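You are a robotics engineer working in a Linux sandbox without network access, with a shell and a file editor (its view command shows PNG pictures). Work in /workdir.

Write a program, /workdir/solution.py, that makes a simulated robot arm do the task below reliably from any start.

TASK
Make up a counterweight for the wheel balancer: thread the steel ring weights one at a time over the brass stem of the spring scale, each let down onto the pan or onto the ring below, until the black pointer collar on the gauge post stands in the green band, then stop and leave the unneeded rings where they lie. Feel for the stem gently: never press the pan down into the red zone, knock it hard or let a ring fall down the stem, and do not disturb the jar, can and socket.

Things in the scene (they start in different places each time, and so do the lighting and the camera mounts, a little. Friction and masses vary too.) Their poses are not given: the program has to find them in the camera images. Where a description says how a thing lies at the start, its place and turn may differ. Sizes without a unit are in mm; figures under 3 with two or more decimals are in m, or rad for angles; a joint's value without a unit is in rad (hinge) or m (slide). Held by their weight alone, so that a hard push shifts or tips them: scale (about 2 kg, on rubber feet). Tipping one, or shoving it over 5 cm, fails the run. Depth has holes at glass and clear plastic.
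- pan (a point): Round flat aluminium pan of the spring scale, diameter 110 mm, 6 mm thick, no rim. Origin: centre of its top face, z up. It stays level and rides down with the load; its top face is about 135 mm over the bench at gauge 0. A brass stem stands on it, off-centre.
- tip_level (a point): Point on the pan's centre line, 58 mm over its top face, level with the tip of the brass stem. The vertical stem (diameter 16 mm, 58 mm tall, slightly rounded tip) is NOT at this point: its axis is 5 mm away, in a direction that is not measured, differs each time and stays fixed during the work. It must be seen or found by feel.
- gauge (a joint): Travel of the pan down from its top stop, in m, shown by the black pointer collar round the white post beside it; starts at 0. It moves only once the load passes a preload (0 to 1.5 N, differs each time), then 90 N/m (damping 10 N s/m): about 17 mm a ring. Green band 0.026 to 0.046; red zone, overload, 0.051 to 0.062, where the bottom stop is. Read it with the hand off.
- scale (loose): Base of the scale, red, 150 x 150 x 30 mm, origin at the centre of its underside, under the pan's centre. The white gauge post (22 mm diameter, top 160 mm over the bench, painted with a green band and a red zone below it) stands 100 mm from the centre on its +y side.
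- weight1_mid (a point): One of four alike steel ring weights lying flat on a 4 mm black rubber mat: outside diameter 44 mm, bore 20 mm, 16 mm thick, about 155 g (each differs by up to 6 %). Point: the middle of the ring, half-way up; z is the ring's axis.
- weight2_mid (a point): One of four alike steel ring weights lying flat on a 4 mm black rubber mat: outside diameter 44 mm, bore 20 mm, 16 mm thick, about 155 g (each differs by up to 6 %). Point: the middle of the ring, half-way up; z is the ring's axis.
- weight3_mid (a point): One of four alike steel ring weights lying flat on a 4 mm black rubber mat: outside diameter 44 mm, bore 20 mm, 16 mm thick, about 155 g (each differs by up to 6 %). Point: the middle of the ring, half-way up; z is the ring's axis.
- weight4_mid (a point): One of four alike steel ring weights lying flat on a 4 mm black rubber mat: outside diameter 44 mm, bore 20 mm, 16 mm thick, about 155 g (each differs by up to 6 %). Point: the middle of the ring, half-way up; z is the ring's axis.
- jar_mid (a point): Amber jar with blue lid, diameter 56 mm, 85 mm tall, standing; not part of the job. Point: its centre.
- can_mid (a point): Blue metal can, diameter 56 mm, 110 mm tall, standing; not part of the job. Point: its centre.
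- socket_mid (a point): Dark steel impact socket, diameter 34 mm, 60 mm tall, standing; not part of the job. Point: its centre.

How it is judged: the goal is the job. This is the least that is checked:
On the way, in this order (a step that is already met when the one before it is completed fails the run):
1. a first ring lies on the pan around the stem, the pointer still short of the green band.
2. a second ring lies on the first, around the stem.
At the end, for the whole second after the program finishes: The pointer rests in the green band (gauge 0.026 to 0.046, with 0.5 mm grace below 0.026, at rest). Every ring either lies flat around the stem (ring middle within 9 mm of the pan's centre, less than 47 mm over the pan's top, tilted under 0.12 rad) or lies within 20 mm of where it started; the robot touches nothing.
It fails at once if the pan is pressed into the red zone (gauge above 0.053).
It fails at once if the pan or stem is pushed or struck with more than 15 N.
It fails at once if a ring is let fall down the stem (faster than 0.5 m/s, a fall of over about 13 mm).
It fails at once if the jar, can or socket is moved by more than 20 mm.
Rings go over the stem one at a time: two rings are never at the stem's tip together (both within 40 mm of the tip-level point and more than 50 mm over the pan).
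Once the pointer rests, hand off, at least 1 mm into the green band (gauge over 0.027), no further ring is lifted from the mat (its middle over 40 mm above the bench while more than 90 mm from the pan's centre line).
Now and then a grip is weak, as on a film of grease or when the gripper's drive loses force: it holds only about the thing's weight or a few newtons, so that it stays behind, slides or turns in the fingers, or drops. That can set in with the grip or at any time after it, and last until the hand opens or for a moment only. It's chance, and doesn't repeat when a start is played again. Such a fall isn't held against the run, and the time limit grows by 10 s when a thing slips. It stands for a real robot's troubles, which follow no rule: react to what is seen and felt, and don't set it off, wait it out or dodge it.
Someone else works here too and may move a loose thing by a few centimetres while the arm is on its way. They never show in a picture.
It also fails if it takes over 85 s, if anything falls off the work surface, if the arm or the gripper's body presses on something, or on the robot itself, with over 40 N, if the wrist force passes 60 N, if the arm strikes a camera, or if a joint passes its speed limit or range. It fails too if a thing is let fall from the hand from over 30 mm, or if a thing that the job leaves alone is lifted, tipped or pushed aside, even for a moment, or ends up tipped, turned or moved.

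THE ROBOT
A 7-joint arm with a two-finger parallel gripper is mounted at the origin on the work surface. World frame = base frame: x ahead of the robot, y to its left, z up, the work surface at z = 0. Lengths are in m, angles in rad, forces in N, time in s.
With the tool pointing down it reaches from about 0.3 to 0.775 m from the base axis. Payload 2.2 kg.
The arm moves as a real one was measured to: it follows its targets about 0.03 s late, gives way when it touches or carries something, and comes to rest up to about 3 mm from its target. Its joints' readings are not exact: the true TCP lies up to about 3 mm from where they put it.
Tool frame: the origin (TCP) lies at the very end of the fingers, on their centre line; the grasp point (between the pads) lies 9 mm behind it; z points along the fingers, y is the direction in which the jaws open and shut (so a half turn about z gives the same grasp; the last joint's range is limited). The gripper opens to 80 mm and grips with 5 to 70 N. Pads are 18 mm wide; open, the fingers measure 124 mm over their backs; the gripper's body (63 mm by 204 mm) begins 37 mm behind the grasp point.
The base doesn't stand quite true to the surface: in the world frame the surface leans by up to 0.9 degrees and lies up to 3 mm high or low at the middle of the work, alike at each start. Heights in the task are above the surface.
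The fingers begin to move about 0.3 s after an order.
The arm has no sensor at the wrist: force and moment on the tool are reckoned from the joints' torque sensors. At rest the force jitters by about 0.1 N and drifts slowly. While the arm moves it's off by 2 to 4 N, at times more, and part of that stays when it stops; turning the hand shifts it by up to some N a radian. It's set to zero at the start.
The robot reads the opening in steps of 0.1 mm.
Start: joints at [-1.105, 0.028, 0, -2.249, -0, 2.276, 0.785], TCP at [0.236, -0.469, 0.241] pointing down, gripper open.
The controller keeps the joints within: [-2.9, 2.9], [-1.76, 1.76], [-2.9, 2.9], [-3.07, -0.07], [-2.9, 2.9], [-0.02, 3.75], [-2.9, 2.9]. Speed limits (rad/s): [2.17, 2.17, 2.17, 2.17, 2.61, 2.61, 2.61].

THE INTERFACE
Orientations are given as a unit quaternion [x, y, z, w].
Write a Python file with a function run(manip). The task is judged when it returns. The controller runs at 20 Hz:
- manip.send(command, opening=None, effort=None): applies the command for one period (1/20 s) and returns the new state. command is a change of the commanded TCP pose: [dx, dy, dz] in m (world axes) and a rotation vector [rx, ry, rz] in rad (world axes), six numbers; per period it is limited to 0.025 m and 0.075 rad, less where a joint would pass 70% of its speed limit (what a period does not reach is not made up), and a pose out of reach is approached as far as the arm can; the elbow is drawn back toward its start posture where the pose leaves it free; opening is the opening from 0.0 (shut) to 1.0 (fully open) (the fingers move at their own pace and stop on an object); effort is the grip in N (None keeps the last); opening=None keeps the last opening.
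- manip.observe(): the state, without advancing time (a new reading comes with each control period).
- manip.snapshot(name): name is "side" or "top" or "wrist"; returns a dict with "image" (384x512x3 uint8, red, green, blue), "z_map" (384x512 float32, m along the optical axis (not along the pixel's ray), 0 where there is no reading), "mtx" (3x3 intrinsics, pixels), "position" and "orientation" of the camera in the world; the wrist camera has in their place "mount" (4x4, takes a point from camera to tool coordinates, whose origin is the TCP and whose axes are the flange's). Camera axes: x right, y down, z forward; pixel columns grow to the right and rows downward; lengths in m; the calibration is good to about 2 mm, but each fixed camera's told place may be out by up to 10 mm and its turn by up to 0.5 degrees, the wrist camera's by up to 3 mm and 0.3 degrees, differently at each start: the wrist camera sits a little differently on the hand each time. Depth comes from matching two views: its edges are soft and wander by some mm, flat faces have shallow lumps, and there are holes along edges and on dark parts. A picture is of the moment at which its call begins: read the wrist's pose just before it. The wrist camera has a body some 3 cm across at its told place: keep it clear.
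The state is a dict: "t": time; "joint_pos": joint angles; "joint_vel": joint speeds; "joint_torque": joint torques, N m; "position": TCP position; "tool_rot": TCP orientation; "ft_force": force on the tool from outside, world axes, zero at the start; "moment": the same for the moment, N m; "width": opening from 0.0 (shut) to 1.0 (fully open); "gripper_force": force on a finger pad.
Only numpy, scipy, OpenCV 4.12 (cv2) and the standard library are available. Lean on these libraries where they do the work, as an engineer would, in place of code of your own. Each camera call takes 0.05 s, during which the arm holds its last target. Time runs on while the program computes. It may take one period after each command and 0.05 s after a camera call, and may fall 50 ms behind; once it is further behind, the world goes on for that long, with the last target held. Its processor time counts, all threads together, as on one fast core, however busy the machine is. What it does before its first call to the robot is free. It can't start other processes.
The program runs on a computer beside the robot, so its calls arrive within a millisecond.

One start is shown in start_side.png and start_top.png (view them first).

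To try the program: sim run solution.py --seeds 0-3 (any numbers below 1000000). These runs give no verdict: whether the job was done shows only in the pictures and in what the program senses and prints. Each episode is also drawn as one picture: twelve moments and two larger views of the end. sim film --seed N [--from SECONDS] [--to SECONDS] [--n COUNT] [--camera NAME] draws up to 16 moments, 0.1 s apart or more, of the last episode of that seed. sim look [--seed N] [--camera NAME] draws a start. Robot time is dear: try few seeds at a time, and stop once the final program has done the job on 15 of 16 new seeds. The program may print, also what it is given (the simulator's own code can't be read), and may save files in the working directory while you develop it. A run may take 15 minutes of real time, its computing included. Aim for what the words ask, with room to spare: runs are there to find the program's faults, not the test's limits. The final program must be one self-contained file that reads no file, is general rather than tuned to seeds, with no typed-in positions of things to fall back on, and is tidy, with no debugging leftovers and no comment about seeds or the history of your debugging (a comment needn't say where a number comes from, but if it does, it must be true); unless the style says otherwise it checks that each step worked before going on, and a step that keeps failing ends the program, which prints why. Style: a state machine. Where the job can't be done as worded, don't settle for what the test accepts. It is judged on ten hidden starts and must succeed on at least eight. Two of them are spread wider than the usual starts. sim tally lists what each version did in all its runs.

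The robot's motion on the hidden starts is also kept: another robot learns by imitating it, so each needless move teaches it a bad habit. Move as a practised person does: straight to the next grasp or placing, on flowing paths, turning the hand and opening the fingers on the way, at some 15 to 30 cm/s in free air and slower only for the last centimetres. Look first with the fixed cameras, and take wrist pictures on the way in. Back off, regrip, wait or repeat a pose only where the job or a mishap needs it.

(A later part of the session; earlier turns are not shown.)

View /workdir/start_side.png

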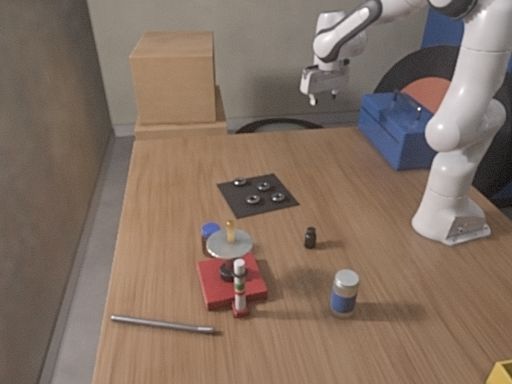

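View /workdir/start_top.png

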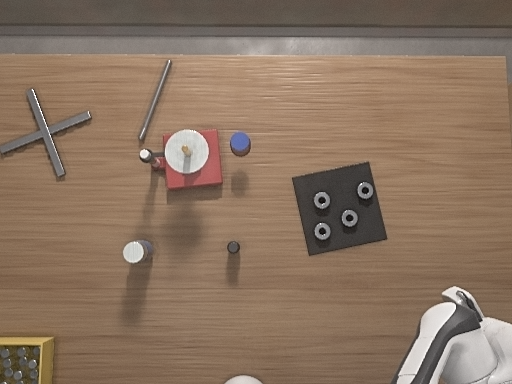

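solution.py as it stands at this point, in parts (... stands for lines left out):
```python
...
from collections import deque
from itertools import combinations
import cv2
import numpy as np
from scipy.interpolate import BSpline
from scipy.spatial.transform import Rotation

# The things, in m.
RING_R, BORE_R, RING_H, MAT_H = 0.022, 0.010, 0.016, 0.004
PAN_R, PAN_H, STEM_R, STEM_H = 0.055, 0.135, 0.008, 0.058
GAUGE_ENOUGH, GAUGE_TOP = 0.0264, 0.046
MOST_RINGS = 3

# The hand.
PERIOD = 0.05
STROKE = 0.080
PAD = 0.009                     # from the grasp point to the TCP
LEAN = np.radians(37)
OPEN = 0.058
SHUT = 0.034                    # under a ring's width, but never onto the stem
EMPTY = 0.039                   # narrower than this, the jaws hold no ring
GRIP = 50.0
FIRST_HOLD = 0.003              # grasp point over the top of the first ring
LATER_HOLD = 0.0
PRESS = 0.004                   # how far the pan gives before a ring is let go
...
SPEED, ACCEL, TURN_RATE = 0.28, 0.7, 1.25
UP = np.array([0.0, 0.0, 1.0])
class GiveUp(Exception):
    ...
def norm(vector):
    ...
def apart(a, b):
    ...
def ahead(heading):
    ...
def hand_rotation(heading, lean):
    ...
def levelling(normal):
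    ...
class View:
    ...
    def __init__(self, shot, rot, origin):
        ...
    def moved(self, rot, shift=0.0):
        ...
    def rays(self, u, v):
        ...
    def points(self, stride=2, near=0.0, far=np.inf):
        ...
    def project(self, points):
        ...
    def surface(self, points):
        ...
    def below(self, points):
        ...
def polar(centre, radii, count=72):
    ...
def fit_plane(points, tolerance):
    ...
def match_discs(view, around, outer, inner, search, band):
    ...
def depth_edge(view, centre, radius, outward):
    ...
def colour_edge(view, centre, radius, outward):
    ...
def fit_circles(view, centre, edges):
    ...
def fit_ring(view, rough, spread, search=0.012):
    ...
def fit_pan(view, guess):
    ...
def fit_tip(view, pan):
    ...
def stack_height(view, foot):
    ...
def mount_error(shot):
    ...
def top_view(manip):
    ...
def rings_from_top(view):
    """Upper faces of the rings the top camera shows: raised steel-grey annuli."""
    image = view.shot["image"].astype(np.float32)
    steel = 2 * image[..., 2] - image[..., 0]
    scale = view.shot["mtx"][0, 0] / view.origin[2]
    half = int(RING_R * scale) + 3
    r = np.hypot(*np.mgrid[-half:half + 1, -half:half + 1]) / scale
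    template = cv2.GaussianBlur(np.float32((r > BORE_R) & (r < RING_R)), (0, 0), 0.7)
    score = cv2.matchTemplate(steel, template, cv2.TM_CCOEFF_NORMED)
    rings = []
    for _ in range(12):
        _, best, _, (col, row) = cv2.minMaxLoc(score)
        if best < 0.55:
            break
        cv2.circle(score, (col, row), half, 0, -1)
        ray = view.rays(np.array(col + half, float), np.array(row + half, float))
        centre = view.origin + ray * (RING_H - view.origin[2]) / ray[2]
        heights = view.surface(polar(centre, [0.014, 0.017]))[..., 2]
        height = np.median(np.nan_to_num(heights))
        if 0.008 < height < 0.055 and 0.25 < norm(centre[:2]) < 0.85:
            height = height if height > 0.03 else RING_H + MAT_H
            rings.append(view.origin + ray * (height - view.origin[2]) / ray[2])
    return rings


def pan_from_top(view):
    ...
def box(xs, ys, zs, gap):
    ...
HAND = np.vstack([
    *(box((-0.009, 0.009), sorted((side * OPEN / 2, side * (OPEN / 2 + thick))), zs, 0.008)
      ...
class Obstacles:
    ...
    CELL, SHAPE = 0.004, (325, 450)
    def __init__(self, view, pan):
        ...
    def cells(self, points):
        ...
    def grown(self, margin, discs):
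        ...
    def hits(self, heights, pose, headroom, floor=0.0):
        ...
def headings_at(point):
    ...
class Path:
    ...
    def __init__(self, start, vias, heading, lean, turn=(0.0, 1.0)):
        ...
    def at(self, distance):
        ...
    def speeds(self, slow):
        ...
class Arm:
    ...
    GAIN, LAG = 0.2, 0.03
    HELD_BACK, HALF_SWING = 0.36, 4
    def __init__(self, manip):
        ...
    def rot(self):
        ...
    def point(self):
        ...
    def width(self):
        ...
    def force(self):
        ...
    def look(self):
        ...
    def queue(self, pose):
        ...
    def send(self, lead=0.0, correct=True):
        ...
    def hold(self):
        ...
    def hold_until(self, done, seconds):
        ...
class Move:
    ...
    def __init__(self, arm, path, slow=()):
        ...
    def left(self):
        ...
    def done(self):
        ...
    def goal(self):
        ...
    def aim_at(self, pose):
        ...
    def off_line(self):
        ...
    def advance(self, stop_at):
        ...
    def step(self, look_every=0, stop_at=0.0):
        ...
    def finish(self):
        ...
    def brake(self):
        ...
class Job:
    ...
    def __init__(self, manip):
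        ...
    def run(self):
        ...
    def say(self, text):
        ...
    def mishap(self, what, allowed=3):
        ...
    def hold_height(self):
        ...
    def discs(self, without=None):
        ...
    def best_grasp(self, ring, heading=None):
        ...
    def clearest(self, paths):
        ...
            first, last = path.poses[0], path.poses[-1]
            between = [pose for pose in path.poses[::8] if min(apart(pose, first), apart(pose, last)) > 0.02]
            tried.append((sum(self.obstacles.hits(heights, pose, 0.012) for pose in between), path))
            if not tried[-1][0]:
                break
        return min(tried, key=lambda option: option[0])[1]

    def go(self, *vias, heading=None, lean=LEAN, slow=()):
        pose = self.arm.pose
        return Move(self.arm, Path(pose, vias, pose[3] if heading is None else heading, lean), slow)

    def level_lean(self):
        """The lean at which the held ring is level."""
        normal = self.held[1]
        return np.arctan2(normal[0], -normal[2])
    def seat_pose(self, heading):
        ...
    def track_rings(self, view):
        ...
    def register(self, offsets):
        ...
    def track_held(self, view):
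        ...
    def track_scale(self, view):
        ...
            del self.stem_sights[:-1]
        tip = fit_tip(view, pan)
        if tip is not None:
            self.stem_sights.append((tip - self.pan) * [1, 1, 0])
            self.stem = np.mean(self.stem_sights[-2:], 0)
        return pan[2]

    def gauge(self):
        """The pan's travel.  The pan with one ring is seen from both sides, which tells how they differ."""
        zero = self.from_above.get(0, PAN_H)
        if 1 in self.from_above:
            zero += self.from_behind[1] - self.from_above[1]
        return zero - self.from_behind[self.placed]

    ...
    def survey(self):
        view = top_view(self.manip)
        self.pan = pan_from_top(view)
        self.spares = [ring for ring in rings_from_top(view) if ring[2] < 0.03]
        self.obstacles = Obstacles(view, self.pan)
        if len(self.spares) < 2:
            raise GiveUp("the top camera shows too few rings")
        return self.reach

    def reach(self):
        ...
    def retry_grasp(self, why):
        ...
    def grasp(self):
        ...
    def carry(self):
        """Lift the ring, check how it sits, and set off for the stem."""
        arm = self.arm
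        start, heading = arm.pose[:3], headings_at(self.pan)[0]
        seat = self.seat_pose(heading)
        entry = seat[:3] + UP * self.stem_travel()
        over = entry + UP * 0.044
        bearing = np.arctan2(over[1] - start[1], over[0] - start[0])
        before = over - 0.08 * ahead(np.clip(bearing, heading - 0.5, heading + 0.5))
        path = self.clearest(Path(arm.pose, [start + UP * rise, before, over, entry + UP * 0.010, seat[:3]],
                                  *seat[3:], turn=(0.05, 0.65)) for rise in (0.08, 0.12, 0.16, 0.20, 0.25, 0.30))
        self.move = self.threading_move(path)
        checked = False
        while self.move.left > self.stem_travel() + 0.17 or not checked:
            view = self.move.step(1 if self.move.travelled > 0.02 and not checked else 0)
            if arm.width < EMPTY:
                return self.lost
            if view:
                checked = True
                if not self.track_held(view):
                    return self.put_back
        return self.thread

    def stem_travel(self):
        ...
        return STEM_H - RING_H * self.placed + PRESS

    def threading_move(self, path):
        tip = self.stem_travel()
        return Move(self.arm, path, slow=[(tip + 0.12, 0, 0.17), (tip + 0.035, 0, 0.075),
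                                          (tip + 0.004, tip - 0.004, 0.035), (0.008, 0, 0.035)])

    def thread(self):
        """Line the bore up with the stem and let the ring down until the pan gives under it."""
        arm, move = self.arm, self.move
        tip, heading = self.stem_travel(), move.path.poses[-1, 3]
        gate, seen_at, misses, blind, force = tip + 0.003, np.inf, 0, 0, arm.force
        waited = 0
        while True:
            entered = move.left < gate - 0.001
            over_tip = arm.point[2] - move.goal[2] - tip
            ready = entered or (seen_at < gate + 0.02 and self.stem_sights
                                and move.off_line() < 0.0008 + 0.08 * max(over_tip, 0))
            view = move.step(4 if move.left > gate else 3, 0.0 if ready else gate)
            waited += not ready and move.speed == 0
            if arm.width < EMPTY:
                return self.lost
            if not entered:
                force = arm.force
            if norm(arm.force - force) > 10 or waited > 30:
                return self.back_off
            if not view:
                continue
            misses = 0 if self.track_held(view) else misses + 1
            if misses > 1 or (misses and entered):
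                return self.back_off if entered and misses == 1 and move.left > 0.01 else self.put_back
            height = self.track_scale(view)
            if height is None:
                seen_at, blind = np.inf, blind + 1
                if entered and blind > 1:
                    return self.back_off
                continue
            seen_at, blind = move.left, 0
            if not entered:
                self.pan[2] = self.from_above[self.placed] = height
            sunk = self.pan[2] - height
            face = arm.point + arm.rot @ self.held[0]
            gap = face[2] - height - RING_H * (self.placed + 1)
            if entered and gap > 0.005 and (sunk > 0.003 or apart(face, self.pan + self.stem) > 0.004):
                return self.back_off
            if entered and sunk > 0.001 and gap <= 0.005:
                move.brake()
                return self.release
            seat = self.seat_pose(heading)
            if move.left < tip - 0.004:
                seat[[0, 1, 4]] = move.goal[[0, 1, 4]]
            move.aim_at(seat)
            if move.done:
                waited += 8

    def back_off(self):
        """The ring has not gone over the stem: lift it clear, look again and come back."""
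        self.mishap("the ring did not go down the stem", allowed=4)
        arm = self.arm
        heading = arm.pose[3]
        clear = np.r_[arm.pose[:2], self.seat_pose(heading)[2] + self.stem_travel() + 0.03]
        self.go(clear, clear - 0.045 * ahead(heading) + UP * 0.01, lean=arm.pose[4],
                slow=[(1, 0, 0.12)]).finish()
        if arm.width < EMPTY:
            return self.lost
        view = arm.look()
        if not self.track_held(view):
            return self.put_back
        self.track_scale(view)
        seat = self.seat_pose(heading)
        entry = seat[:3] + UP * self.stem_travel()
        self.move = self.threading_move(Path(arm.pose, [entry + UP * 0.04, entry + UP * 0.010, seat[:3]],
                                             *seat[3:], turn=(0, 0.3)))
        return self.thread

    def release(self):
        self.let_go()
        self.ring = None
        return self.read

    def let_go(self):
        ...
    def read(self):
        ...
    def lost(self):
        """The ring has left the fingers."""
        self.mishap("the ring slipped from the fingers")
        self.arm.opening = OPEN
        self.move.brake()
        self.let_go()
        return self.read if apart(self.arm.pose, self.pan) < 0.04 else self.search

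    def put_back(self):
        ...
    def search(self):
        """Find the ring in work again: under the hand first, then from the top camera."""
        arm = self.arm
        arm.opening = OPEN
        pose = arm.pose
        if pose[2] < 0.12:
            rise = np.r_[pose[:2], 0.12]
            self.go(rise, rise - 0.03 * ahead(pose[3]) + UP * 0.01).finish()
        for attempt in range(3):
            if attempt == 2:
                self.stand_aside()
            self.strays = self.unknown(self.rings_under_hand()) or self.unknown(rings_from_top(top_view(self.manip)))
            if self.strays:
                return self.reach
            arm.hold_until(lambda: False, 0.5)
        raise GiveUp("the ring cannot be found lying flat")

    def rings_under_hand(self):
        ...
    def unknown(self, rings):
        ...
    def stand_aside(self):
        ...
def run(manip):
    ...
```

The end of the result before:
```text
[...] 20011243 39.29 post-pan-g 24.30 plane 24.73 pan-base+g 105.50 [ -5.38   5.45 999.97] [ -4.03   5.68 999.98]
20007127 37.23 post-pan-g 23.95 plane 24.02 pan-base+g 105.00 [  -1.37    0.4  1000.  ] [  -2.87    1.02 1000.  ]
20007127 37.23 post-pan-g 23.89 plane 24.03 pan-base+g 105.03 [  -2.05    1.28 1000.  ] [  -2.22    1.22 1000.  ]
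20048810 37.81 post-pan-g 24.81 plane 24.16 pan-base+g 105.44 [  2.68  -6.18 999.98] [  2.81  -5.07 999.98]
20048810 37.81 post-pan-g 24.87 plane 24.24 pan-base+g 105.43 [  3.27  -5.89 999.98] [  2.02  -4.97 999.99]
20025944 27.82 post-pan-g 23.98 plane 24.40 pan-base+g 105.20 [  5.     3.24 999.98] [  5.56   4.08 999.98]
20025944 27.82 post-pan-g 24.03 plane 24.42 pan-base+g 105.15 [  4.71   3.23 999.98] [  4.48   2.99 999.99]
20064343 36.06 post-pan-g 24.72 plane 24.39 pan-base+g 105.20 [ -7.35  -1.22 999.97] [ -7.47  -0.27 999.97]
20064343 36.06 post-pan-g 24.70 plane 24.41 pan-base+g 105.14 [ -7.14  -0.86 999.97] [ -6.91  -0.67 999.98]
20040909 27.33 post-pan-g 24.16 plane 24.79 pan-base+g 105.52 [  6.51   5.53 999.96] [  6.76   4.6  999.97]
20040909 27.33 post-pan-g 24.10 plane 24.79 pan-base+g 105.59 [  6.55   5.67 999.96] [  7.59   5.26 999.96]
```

```bash
cd /workdir; sed -i 's/GAUGE_TOP = 0.0264/GAUGE_TOP = 0.0263/' solution.py; cat > inj.py <<'E'

_step=Move.step
_inj={'n':0,'job':None}
_init=Job.__init__
def _i(self,m): _inj['job']=self; _init(self,m)
Job.__init__=_i
_send=_Rec.send
def _s(s,c,o=None,e=None):
    j=_inj['job']
    if j and j.move and j.placed==RINGNO and _inj['n']<4 and o<.5 and (_inj['n'] or 0<j.move.left-j.stem_travel()<DROP or (DROP<0 and 0<j.move.left<j.stem_travel()+DROP)) and j.move.travelled>0 and j.move.left>0.005:
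        if not _inj['n']: print('INJECT',j.arm.state['t'],j.arm.point.round(3),j.pan.round(3))
        _inj['n']+=1; o=.6
    return _send(s,c,o,e)
_Rec.send=_s
E
cat > inj.sh <<'E'
#!/bin/bash
(cat solution.py; echo "VERB=${4:-0};DROP=$2;RINGNO=$3"; cat wrap.py inj.py) > dev$1.py; sim run dev$1.py --seeds $1 | grep -v -E ' s  (survey|grasp|carry|release)$'; rm dev$1.py
E
chmod +x inj.sh; rm data/r_*; ./inj.sh 20 0.36 0; ./inj.sh 21 0.25 0;  ./inj.sh 22 0.19 1; ./inj.sh 23 0.13 0; ./inj.sh 24 0.07 1; ./inj.sh 25 0.012 0
```

```text
seed 20: ran (37.42 s, 0.17 s of it while the program computed)
  peaks (forces smoothed over 0.04 s; joint_speed as a share of its limit): {'wrist_N': 3.96, 'joint_speed': 0.64}; upsets: ['scale was moved 26 mm at 5.3 s']
  printed:
      0.0 s  reach
    INJECT 4.7 [ 0.448 -0.152  0.154] [0.497 0.187 0.135]
      5.3 s  lost
      5.3 s  the ring slipped from the fingers
      5.8 s  search
      9.4 s  reach
     13.8 s  thread
     16.9 s  read
     17.9 s  1 on the stem, gauge 3.97 mm
     17.9 s  reach
     23.0 s  thread
     25.7 s  read
     26.6 s  2 on the stem, gauge 19.88 mm
     26.6 s  reach
     32.2 s  thread
     35.1 s  read
     36.0 s  3 on the stem, gauge 36.76 mm
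    done: the pointer rests in the green band
    data/r_20167083.pkl
seed 20 drawn, picture: /workdir/pics/film_22_20.png
1 run
seed 21: ran (34.21 s, 0.11 s of it while the program computed)
  peaks (forces smoothed over 0.04 s; joint_speed as a share of its limit): {'wrist_N': 4.12, 'joint_speed': 0.62}
  printed:
      0.0 s  reach
    INJECT 4.5 [ 0.62  -0.141  0.147] [0.611 0.069 0.135]
      4.8 s  thread
      5.1 s  put_back
      5.1 s  the ring turned in the fingers
      5.2 s  lost
      5.2 s  the ring slipped from the fingers
      5.8 s  search
      9.4 s  reach
     13.5 s  thread
     16.6 s  read
     17.6 s  1 on the stem, gauge 5.05 mm
     17.6 s  reach
     21.2 s  thread
     24.0 s  read
     24.9 s  2 on the stem, gauge 21.71 mm
     24.9 s  reach
     28.8 s  thread
     31.9 s  read
     32.8 s  3 on the stem, gauge 39.28 mm
    done: the pointer rests in the green band
    data/r_20237070.pkl
seed 21 drawn, picture: /workdir/pics/film_23_21.png
1 run
seed 22: ran (33.57 s, 0.12 s of it while the program computed)
  peaks (forces smoothed over 0.04 s; joint_speed as a share of its limit): {'wrist_N': 4.11, 'joint_speed': 0.61}
  printed:
      0.0 s  reach
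      5.0 s  thread
      8.3 s  read
      9.3 s  1 on the stem, gauge 8.25 mm
      9.3 s  reach
    INJECT 12.2 [ 0.613 -0.02   0.15 ] [0.523 0.101 0.129]
     12.3 s  thread
     12.8 s  put_back
     12.8 s  the ring turned in the fingers
     12.9 s  lost
     12.9 s  the ring slipped from the fingers
     13.4 s  search
     17.1 s  reach
     21.4 s  thread
     24.1 s  read
     25.0 s  2 on the stem, gauge 25.83 mm
     25.0 s  reach
     28.3 s  thread
     31.3 s  read
     32.1 s  3 on the stem, gauge 39.72 mm
    done: the pointer rests in the green band
    data/r_20313961.pkl
seed 22 drawn, picture: /workdir/pics/film_24_22.png
1 run
seed 23: ran (31.75 s)
  peaks (forces smoothed over 0.04 s; joint_speed as a share of its limit): {'wrist_N': 4.08, 'joint_speed': 0.64}; upsets: ['scale was moved 27 mm at 4.9 s']
  printed:
      0.0 s  reach
      5.1 s  thread
    INJECT 5.25 [0.536 0.031 0.239] [0.527 0.181 0.136]
      6.0 s  lost
      6.0 s  the ring slipped from the fingers
      6.5 s  read
      7.2 s  the ring is not on the stack
      7.2 s  search
      7.3 s  reach
      9.1 s  thread
     12.3 s  read
     13.3 s  1 on the stem, gauge 8.45 mm
     13.3 s  reach
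     17.8 s  thread
     21.0 s  read
     21.9 s  2 on the stem, gauge 24.91 mm
     21.9 s  reach
     26.6 s  thread
     29.4 s  read
     30.3 s  3 on the stem, gauge 39.71 mm
    done: the pointer rests in the green band
    data/r_20382591.pkl
seed 23 drawn, picture: /workdir/pics/film_25_23.png
1 run
seed 24: ran (18.4 s)
  peaks (forces smoothed over 0.04 s; joint_speed as a share of its limit): {'wrist_N': 3.95, 'joint_speed': 0.67}; upsets: ['scale was moved 35 mm at 5.3 s']
  printed:
      0.0 s  reach
      5.4 s  thread
      8.6 s  read
      9.5 s  1 on the stem, gauge 3.23 mm
      9.5 s  reach
     14.5 s  thread
    INJECT 14.95 [0.564 0.171 0.25 ] [0.566 0.228 0.134]
     15.7 s  lost
     15.7 s  the ring slipped from the fingers
     16.2 s  read
     16.9 s  2 on the stem, gauge 39.12 mm
    done: the pointer rests in the green band
    data/r_20413671.pkl
seed 24 drawn, picture: /workdir/pics/film_26_24.png
1 run
seed 25: ran (18.9 s, 0.05 s of it while the program computed)
  peaks (forces smoothed over 0.04 s; joint_speed as a share of its limit): {'wrist_N': 5.34, 'joint_speed': 0.64}
  printed:
      0.0 s  reach
      5.2 s  thread
    INJECT 6.25 [0.639 0.13  0.234] [0.642 0.135 0.136]
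      6.8 s  back_off
      6.8 s  the ring did not go down the stem
      7.7 s  lost
      7.7 s  the ring slipped from the fingers
      8.2 s  read
      8.9 s  1 on the stem, gauge 16.47 mm
      8.9 s  reach
     13.5 s  thread
     16.6 s  read
     17.4 s  2 on the stem, gauge 33.33 mm
    done: the pointer rests in the green band
    data/r_20451502.pkl
seed 25 drawn, picture: /workdir/pics/film_27_25.png
1 run
```

```bash
cd /workdir; sim film --seed 24 --from 15.2 --to 18.4 --n 16 --camera wrist
```

View /workdir/pics/film_26_24.png

```text
picture: /workdir/pics/part_1_24.png
```

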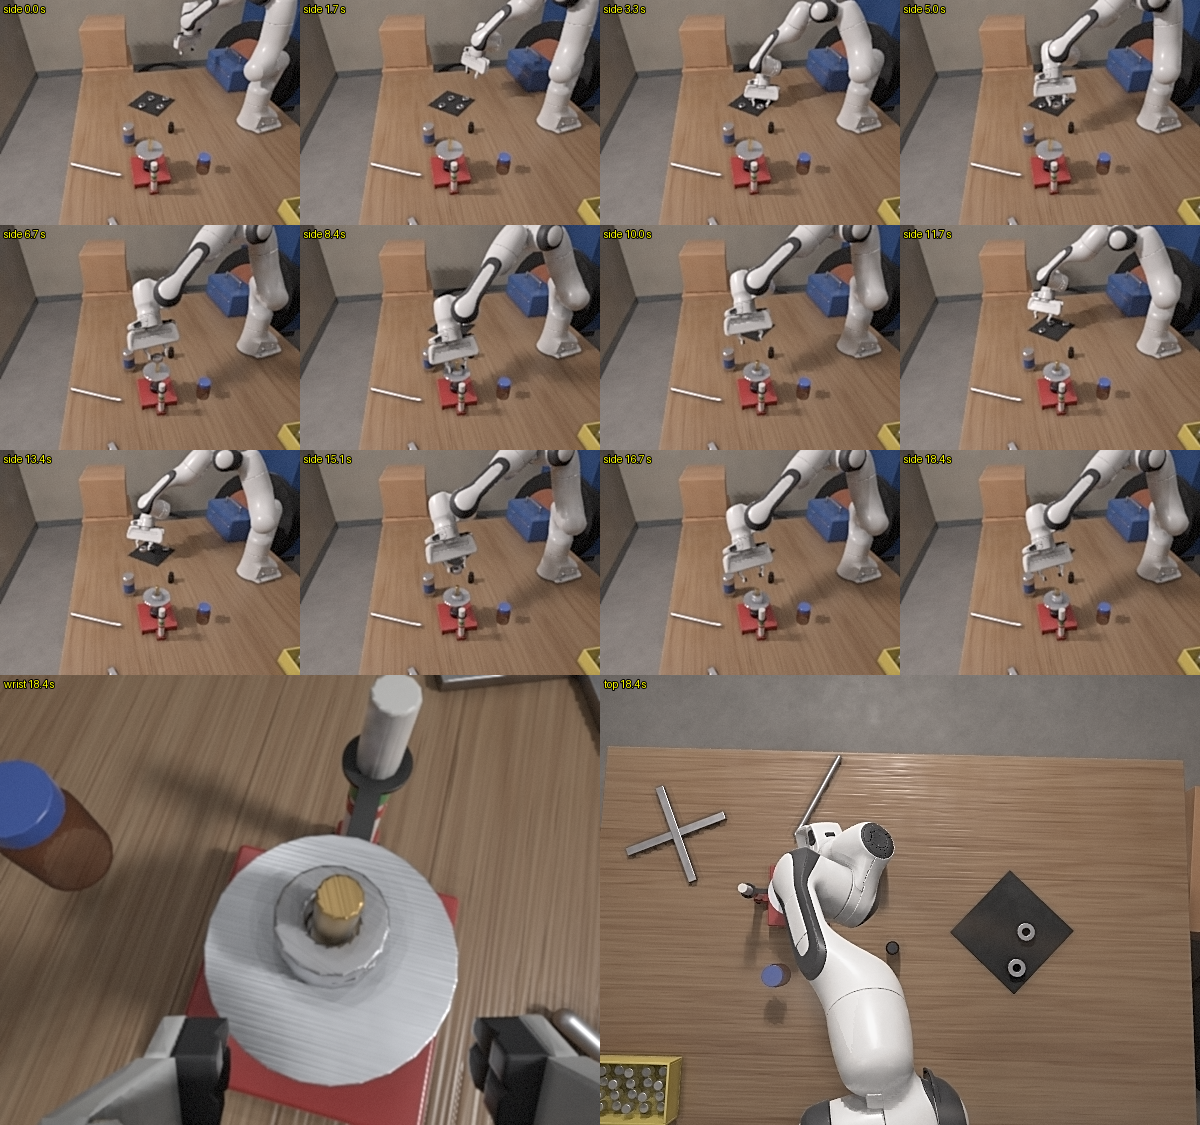

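View /workdir/pics/film_24_22.png

```bash
cd /workdir; sim film --seed 23 --from 5.4 --to 11 --n 16 --camera wrist
```

View /workdir/pics/part_2_23.png

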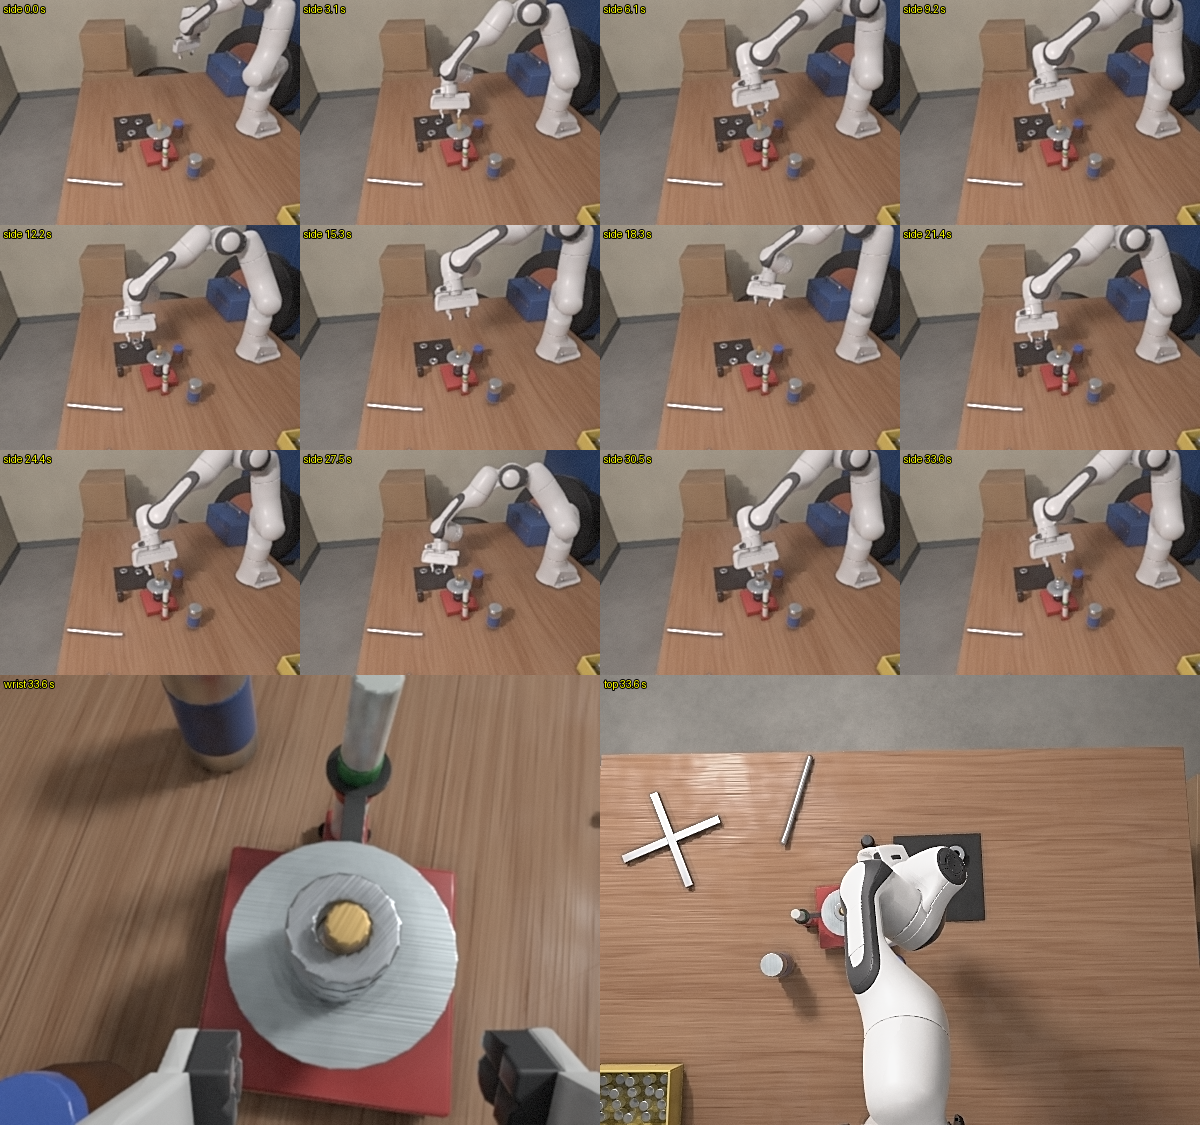

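```text
picture: /workdir/pics/part_2_23.png
```

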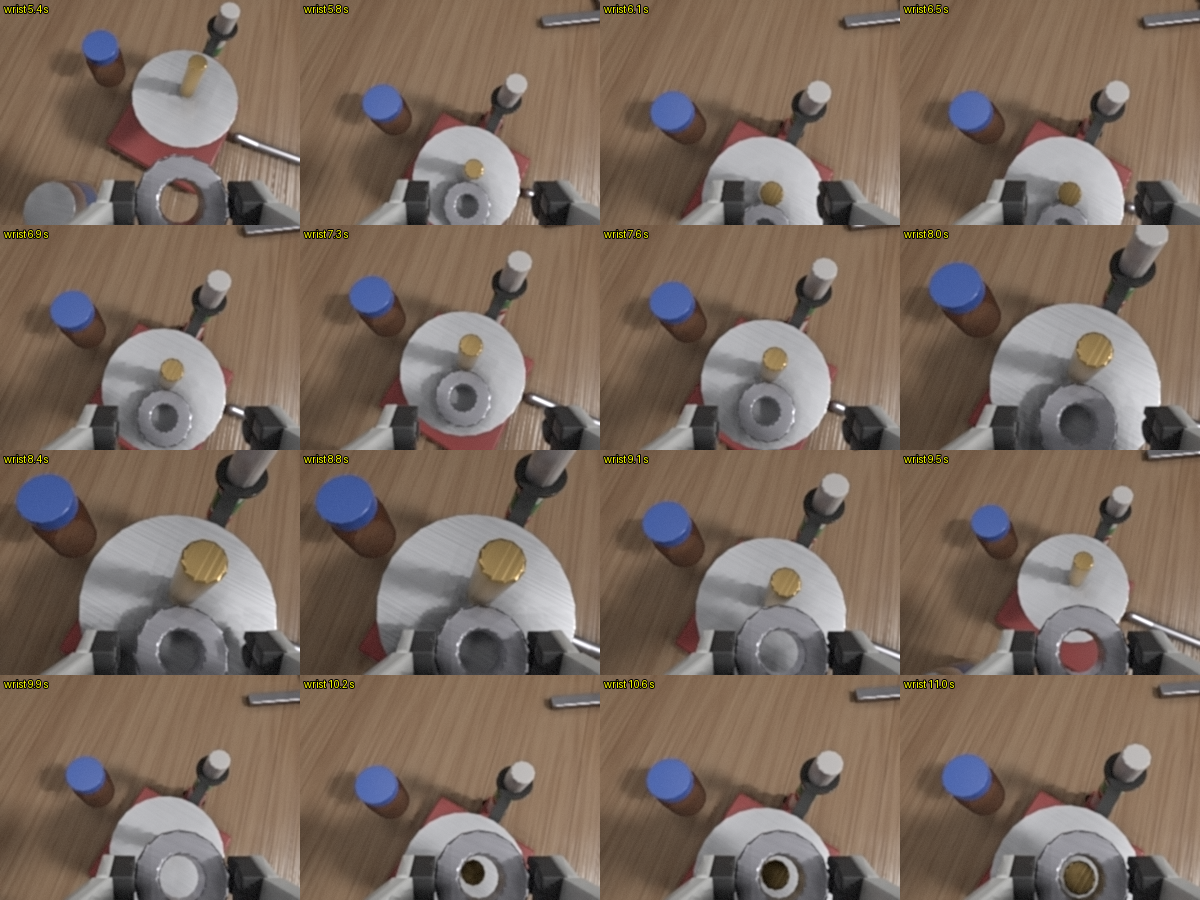

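```bash
cd /workdir; python3 - <<'E'
exec(open('ed.py').read())
cut("    def thread(self):","    def release(self):",'''    def line_up(self):
        """Follow the scale in the wrist pictures until the bore is about to meet the stem's tip."""
        arm, move = self.arm, self.move
        tip = self.stem_travel()
        gate, seen_at, misses, waited = tip + 0.003, np.inf, 0, 0
        while move.left > gate - 0.0005:
            over_tip = max(arm.point[2] - move.goal[2] - tip, 0.0)
            ready = seen_at < gate + 0.02 and self.stem_sights and move.off_line() < 0.0008 + 0.08 * over_tip
            view = move.step(4, 0.0 if ready else gate)
            waited += move.speed < 0.001
            if arm.width < EMPTY:
                return self.lost
            if waited > 25:
                return self.back_off
            if view:
                misses = 0 if self.track_held(view) else misses + 1
                if misses > 1:
                    return self.put_back
                seen_at = move.left if not misses and self.track_resting_scale(view) else np.inf
                if not misses:
                    move.aim_at(self.seat_pose(move.goal[3]))
        return self.let_down

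    def let_down(self):
        """Lower the ring over the stem until it lies on the stack and the pan gives under it."""
        arm, move = self.arm, self.move
        force, misses, waited = arm.force, 0, 0
        while misses < 2 and waited < 15 and norm(arm.force - force) < 10:
            view = move.step(3)
            waited += move.done
            if arm.width < EMPTY:
                return self.lost
            if not view:
                continue
            height = self.track_scale(view) if self.track_held(view) else None
            if height is None:
                misses += 1
                continue
            face, sunk, misses = arm.point + arm.rot @ self.held[0], self.pan[2] - height, 0
            gap = face[2] - height - RING_H * (self.placed + 1)
            if gap < 0.005 and sunk > 0.001:
                self.say(f"the pan gives, {gap * 1000:.1f} mm seen under the ring")
                move.brake()
                return self.release
            if gap >= 0.005 and (sunk > 0.003 or apart(face, self.pan + self.stem) > 0.004):
                break
            seat = self.seat_pose(move.goal[3])
            threaded = move.left < self.stem_travel() - 0.004
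            move.aim_at(np.r_[move.goal[:2] if threaded else seat[:2], seat[2], move.goal[3:]])
        return self.back_off

    def back_off(self):
        """The ring has not gone down the stem: lift it clear, look again and come back."""
        self.mishap("the ring did not go down the stem", allowed=4)
        arm = self.arm
        heading = arm.pose[3]
        tip = self.pan[2] + STEM_H + RING_H + 0.006
        clear = np.r_[arm.pose[:2], max(tip, arm.pose[2] + 0.002)]
        self.move = self.go(clear, clear + UP * 0.025, clear + UP * 0.03 - 0.05 * ahead(heading),
                            lean=arm.pose[4], speed=0.15)
        while not self.move.done:
            self.move.step()
            if arm.width < EMPTY:
                return self.lost
        arm.hold_until(lambda: False, 0.15)
        view = arm.look()
        if not self.track_held(view):
            return self.put_back
        self.track_resting_scale(view)
        seat = self.seat_pose(heading)
        entry = seat[:3] + UP * self.stem_travel()
        self.move = self.threading_move(Path(arm.pose, [entry + UP * 0.04, entry + UP * 0.010, seat[:3]],
                                             *seat[3:], turn=(0, 0.3)))
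        return self.line_up

''')
rep("        return self.thread\n","        return self.line_up\n")
rep('''heading=None, lean=LEAN, slow=()):
        pose = self.arm.pose
        return Move(self.arm, Path(pose, vias, pose[3] if heading is None else heading, lean), slow)''',
'''heading=None, lean=LEAN, speed=SPEED):
        pose = self.arm.pose
        return Move(self.arm, Path(pose, vias, pose[3] if heading is None else heading, lean), [(np.inf, 0, speed)])''')
rep("(tip + 0.004, tip - 0.004, 0.035)","(tip + 0.003, tip - 0.009, 0.04)")
rep('''    def gauge(self):''','''    def track_resting_scale(self, view):
        """As track_scale, and note the pan's height unless something has pushed it down."""
        height = self.track_scale(view)
        if height is None or height < self.rest_height(0.0) - 0.0015:
            return False
        self.pan[2] = self.from_above[self.placed] = height
        return True

    def rest_height(self, unseen):
        return self.from_above.get(self.placed, self.from_behind.get(self.placed, unseen))

    def gauge(self):''')
rep("zero += self.from_behind[1] - self.from_above[1]","zero += np.clip(self.from_behind[1] - self.from_above[1], -0.0007, 0.0007)")
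rep("""        seat = self.seat_pose(heading)
        entry = seat[:3] + UP * self.stem_travel()
        over =""","""        self.pan[2] = self.rest_height(PAN_H)
        seat = self.seat_pose(heading)
        entry = seat[:3] + UP * self.stem_travel()
        over =""")
rep("if ring[2] < 0.03]","if ring[2] < 0.03][:4]")
rep('''"""Upper faces of the rings the top camera shows: raised steel-grey annuli."""''','''"""Upper faces of the rings the top camera shows, clearest first: raised steel-grey annuli."""''')
rep("""        if pose[2] < 0.12:
            rise = np.r_[pose[:2], 0.12]
            self.go(rise, rise - 0.03 * ahead(pose[3]) + UP * 0.01).finish()
""","""        if apart(pose, self.pan) > PAN_R + 0.01 or pose[2] < self.pan[2] + STEM_H:
            rise = np.r_[pose[:2], max(pose[2] + 0.04, 0.15)]
            self.go(rise, rise - 0.07 * ahead(pose[3])).finish()
""")
rep("apart(self.arm.pose, self.pan) < 0.04","apart(self.arm.pose, self.pan) < PAN_R")
save()
E
rm data/r_*; sed -i '/print/d;/for n in (.top.,.side.,.wrist.):$/{x;s/^/x/;/xx/{x;d};x}' probe0.py; cat probe0.py; sim run probe0.py --seeds 100-139 | tail -1
cat > t7.py <<'E'
exec(open('t1.py').read().split('for f in')[0]);import cv2
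sh=[];ims=[]
for f in sorted(glob.glob('data/st*')):
    m=M(pickle.load(open(f,'rb')));j=S.Job(m);j.survey();v=S.top_view(m);n=len(S.rings_from_top(v))
    g=[j.best_grasp(r) for r in j.spares];sh.append(j.arm.mount_shift*1e3)
    print(f[5:10],sh[-1],j.arm.level[2,:2]*1e3,j.pan[:2]*1e3,n,'r',np.array([np.hypot(*r[:2]) for r in j.spares]),'cost',np.sort([c for c,p in g]))
    h=cv2.applyColorMap(np.uint8(j.obstacles.grown(0,j.discs())*1200),cv2.COLORMAP_TURBO)[::-1,::-1][30:260,80:400];ims.append(h)
print(np.mean(sh,0),np.min(sh,0),np.max(sh,0))
cv2.imwrite('m0.png',np.vstack([np.hstack(ims[i:i+6]) for i in range(0,36,6)]))
E
OMP_NUM_THREADS=1 python3 t7.py
```

View /workdir/m0.png

```text
import pickle, numpy as np, os, time
def run(manip):
    s=manip.observe()
    d={'s':s}
    for n in ('top','side','wrist'):
        d[n]=manip.snapshot(n)
    i=len([f for f in os.listdir('data') if f.startswith('st')])
    pickle.dump(d,open('data/st%d_%d.pkl'%(i,int(time.time()*1000)%100000),'wb'))
40 run
st0_8 [1.   1.79 0.19] [-11.42   0.72] [635.43 301.92] 4 r [0.54 0.56 0.59 0.51] cost [0.   0.84 1.17 4.4 ]
st10_ [ 0.83 -0.06  0.78] [-10.13   1.51] [603.79 272.87] 4 r [0.72 0.59 0.6  0.63] cost [0. 0. 0. 0.]
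st11_ [-1.26  0.9  -2.84] [-8.89  3.51] [509.49 216.46] 4 r [0.62 0.54 0.43 0.52] cost [0.   0.47 0.82 0.83]
st12_ [-0.91 -2.4   0.57] [-11.79   2.56] [621.21 229.51] 4 r [0.64 0.51 0.56 0.59] cost [0.   0.04 0.4  0.4 ]
st13_ [ 1.39  0.99 -0.05] [-9.39  4.65] [622.28 247.86] 4 r [0.58 0.65 0.63 0.51] cost [0.   0.   0.31 0.65]
st14_ [-0.35 -0.45  0.84] [-13.78   1.69] [542.86 131.08] 4 r [0.5  0.55 0.6  0.55] cost [0.   0.   0.   0.05]
st15_ [ 0.41 -0.76 -1.65] [-14.72   3.77] [502.87 150.94] 4 r [0.57 0.53 0.5  0.47] cost [0.21 0.31 1.52 2.13]
st16_ [ 2.04  0.42 -1.35] [-10.93   3.37] [474.19 142.4 ] 4 r [0.58 0.56 0.66 0.57] cost [0. 0. 0. 0.]
st17_ [ 0.86 -0.47  0.1 ] [-12.84   4.41] [514.34 215.57] 4 r [0.51 0.54 0.61 0.49] cost [0.   0.   0.   0.08]
st18_ [-0.99 -2.49  0.17] [-8.89  5.83] [434.65 214.54] 4 r [0.64 0.6  0.64 0.53] cost [0. 0. 0. 0.]
st19_ [1.76 0.1  0.65] [-12.13   4.49] [471.23 278.66] 4 r [0.61 0.57 0.45 0.55] cost [0.   0.   0.16 0.35]
st1_8 [-0.3  -0.06  0.57] [-12.2    0.18] [616.24 123.07] 4 r [0.58 0.67 0.72 0.64] cost [0.   0.4  0.52 1.01]
st20_ [-2.65  0.08 -0.59] [-6.83  5.56] [539.18  42.64] 4 r [0.68 0.56 0.71 0.62] cost [0.   0.   0.28 0.4 ]
st21_ [-0.89 -1.46  0.94] [-11.57   3.22] [514.34 175.29] 4 r [0.48 0.44 0.58 0.55] cost [0.   0.   0.   0.58]
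st22_ [-0.73  0.16 -3.49] [-14.07   5.43] [626.85 215.02] 4 r [0.58 0.62 0.54 0.67] cost [0.   0.   0.22 0.6 ]
st23_ [ 0.83  0.17 -1.48] [-12.27   3.91] [533.89 187.71] 4 r [0.55 0.63 0.63 0.53] cost [0.  0.  0.4 0.4]
st24_ [-0.71  0.1  -3.13] [-9.19  4.34] [684.21  47.14] 4 r [0.44 0.48 0.58 0.59] cost [0.   0.   0.13 0.58]
st25_ [-2.17  1.56 -1.29] [-11.63   5.63] [595.76 223.25] 4 r [0.57 0.65 0.48 0.54] cost [0.   0.6  0.61 1.83]
st26_ [-0.31  1.1  -1.58] [-8.65  0.32] [604.41 306.08] 4 r [0.64 0.54 0.46 0.59] cost [0.   0.3  2.26 4.78]
st27_ [ 2.19 -0.51  1.43] [-7.78  0.49] [585.73 106.99] 4 r [0.55 0.42 0.43 0.5 ] cost [0.   0.1  0.74 1.4 ]
st28_ [-0.29  1.28 -1.4 ] [-12.53   4.97] [604.12 206.39] 4 r [0.59 0.63 0.5  0.61] cost [0. 0. 0. 0.]
st29_ [-1.91 -1.61  0.2 ] [-11.29   3.36] [454.7   70.17] 4 r [0.52 0.61 0.45 0.5 ] cost [0.   0.   0.45 0.72]
st2_8 [ 2.06 -0.38 -0.18] [-8.63  3.9 ] [667.85 180.37] 4 r [0.72 0.58 0.63 0.7 ] cost [0.   0.   0.18 0.4 ]
st30_ [0.31 0.24 0.53] [-11.76   4.13] [566.91 143.77] 4 r [0.63 0.47 0.49 0.6 ] cost [0. 0. 0. 0.]
st31_ [ 1.23 -0.45 -2.04] [-11.8    3.17] [585.39 241.04] 4 r [0.64 0.55 0.64 0.57] cost [0.   0.   0.56 0.78]
st32_ [-0.31 -1.05  0.34] [-11.32   0.46] [448.81 279.87] 4 r [0.56 0.67 0.62 0.58] cost [0. 0. 0. 0.]
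st33_ [ 2.19 -0.15 -1.76] [-12.73   5.53] [514.29 251.27] 4 r [0.52 0.59 0.55 0.48] cost [0.   0.   0.59 1.4 ]
st34_ [ 0.57  1.5  -0.34] [-9.94  6.37] [555.02  91.67] 4 r [0.62 0.58 0.51 0.49] cost [0. 0. 0. 0.]
st35_ [ 0.94  0.56 -1.78] [-15.2    2.49] [548.33 191.11] 4 r [0.6  0.5  0.59 0.46] cost [0. 0. 0. 0.]
st36_ [-2.23 -1.72 -0.23] [-12.56   2.78] [512.67 217.86] 4 r [0.59 0.51 0.51 0.57] cost [0.19 0.25 0.4  0.4 ]
st37_ [ 1.29  1.13 -1.68] [-10.08  -0.36] [607.49 177.57] 4 r [0.57 0.49 0.48 0.57] cost [0.   0.44 0.45 0.91]
st38_ [ 1.35 -2.17 -0.4 ] [-10.43   3.77] [482.31  52.17] 4 r [0.65 0.55 0.54 0.47] cost [0.   0.   0.04 0.95]
st39_ [-1.04  1.2  -1.1 ] [-12.8    4.68] [567.39  63.23] 4 r [0.48 0.58 0.51 0.59] cost [0. 0. 0. 0.]
st3_8 [ 1.33 -1.24  0.32] [-14.26  -0.23] [498.58 264.29] 4 r [0.47 0.58 0.49 0.55] cost [0.   0.   0.34 0.4 ]
st40_ [-0.49 -1.    0.5 ] [-11.75   0.31] [567.16 166.77] 4 r [0.63 0.69 0.65 0.56] cost [0.   0.   0.22 0.4 ]
st41_ [-1.55  0.02  0.08] [-13.12   6.45] [505.79 133.14] 4 r [0.64 0.71 0.62 0.56] cost [0.  0.  0.4 0.4]
st42_ [-1.35  2.09 -1.76] [-10.23   3.36] [485.66 109.28] 4 r [0.62 0.67 0.57 0.7 ] cost [0.   0.   0.35 0.47]
st43_ [ 0.78  0.91 -2.9 ] [-11.88   0.72] [638.09 268.49] 4 r [0.54 0.63 0.51 0.48] cost [0.96 1.25 1.48 4.44]
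st44_ [-1.    2.29 -1.53] [-13.14   1.96] [528.51 251.48] 4 r [0.68 0.59 0.69 0.53] cost [0.   0.   0.27 0.4 ]
st45_ [-2.64 -0.96 -0.89] [-11.35   5.69] [585.07  52.05] 4 r [0.6  0.45 0.54 0.47] cost [0.   0.   0.21 0.4 ]
st46_ [-1.42  3.18  0.04] [-15.24   2.01] [647.06 176.88] 4 r [0.53 0.64 0.54 0.62] cost [0.  0.  0.  1.4]
st47_ [1.35 1.28 0.65] [-6.46  5.  ] [537.6 272. ] 4 r [0.48 0.55 0.51 0.6 ] cost [0.   0.   0.09 0.31]
st4_9 [-2.32 -0.66 -1.05] [-10.47   2.74] [547.52 293.91] 4 r [0.68 0.56 0.6  0.65] cost [0. 0. 0. 0.]
st5_9 [-0.61 -0.08 -2.33] [-11.26   0.7 ] [573.75 280.8 ] 4 r [0.45 0.53 0.55 0.46] cost [0.   0.   0.08 0.4 ]
st6_9 [ 0.04 -0.77  1.53] [-11.76   0.42] [470.79  95.47] 4 r [0.63 0.69 0.51 0.61] cost [0.   0.   0.18 0.4 ]
st7_9 [0.03 0.72 0.32] [-8.65 -0.09] [562.4  283.93] 4 r [0.68 0.63 0.57 0.59] cost [0.   0.   0.   0.39]
st8_5 [1.7  0.55 0.13] [-9.72  3.5 ] [590.08 179.54] 4 r [0.5  0.44 0.58 0.56] cost [0.   0.   0.26 0.4 ]
st9_5 [ 1.01 -1.22 -0.24] [-9.26  1.43] [536.28 289.47] 4 r [0.59 0.48 0.6  0.58] cost [0.   0.78 1.17 1.25]
[-0.02  0.05 -0.59] [-2.65 -2.49 -3.49] [2.19 3.18 1.53]
```

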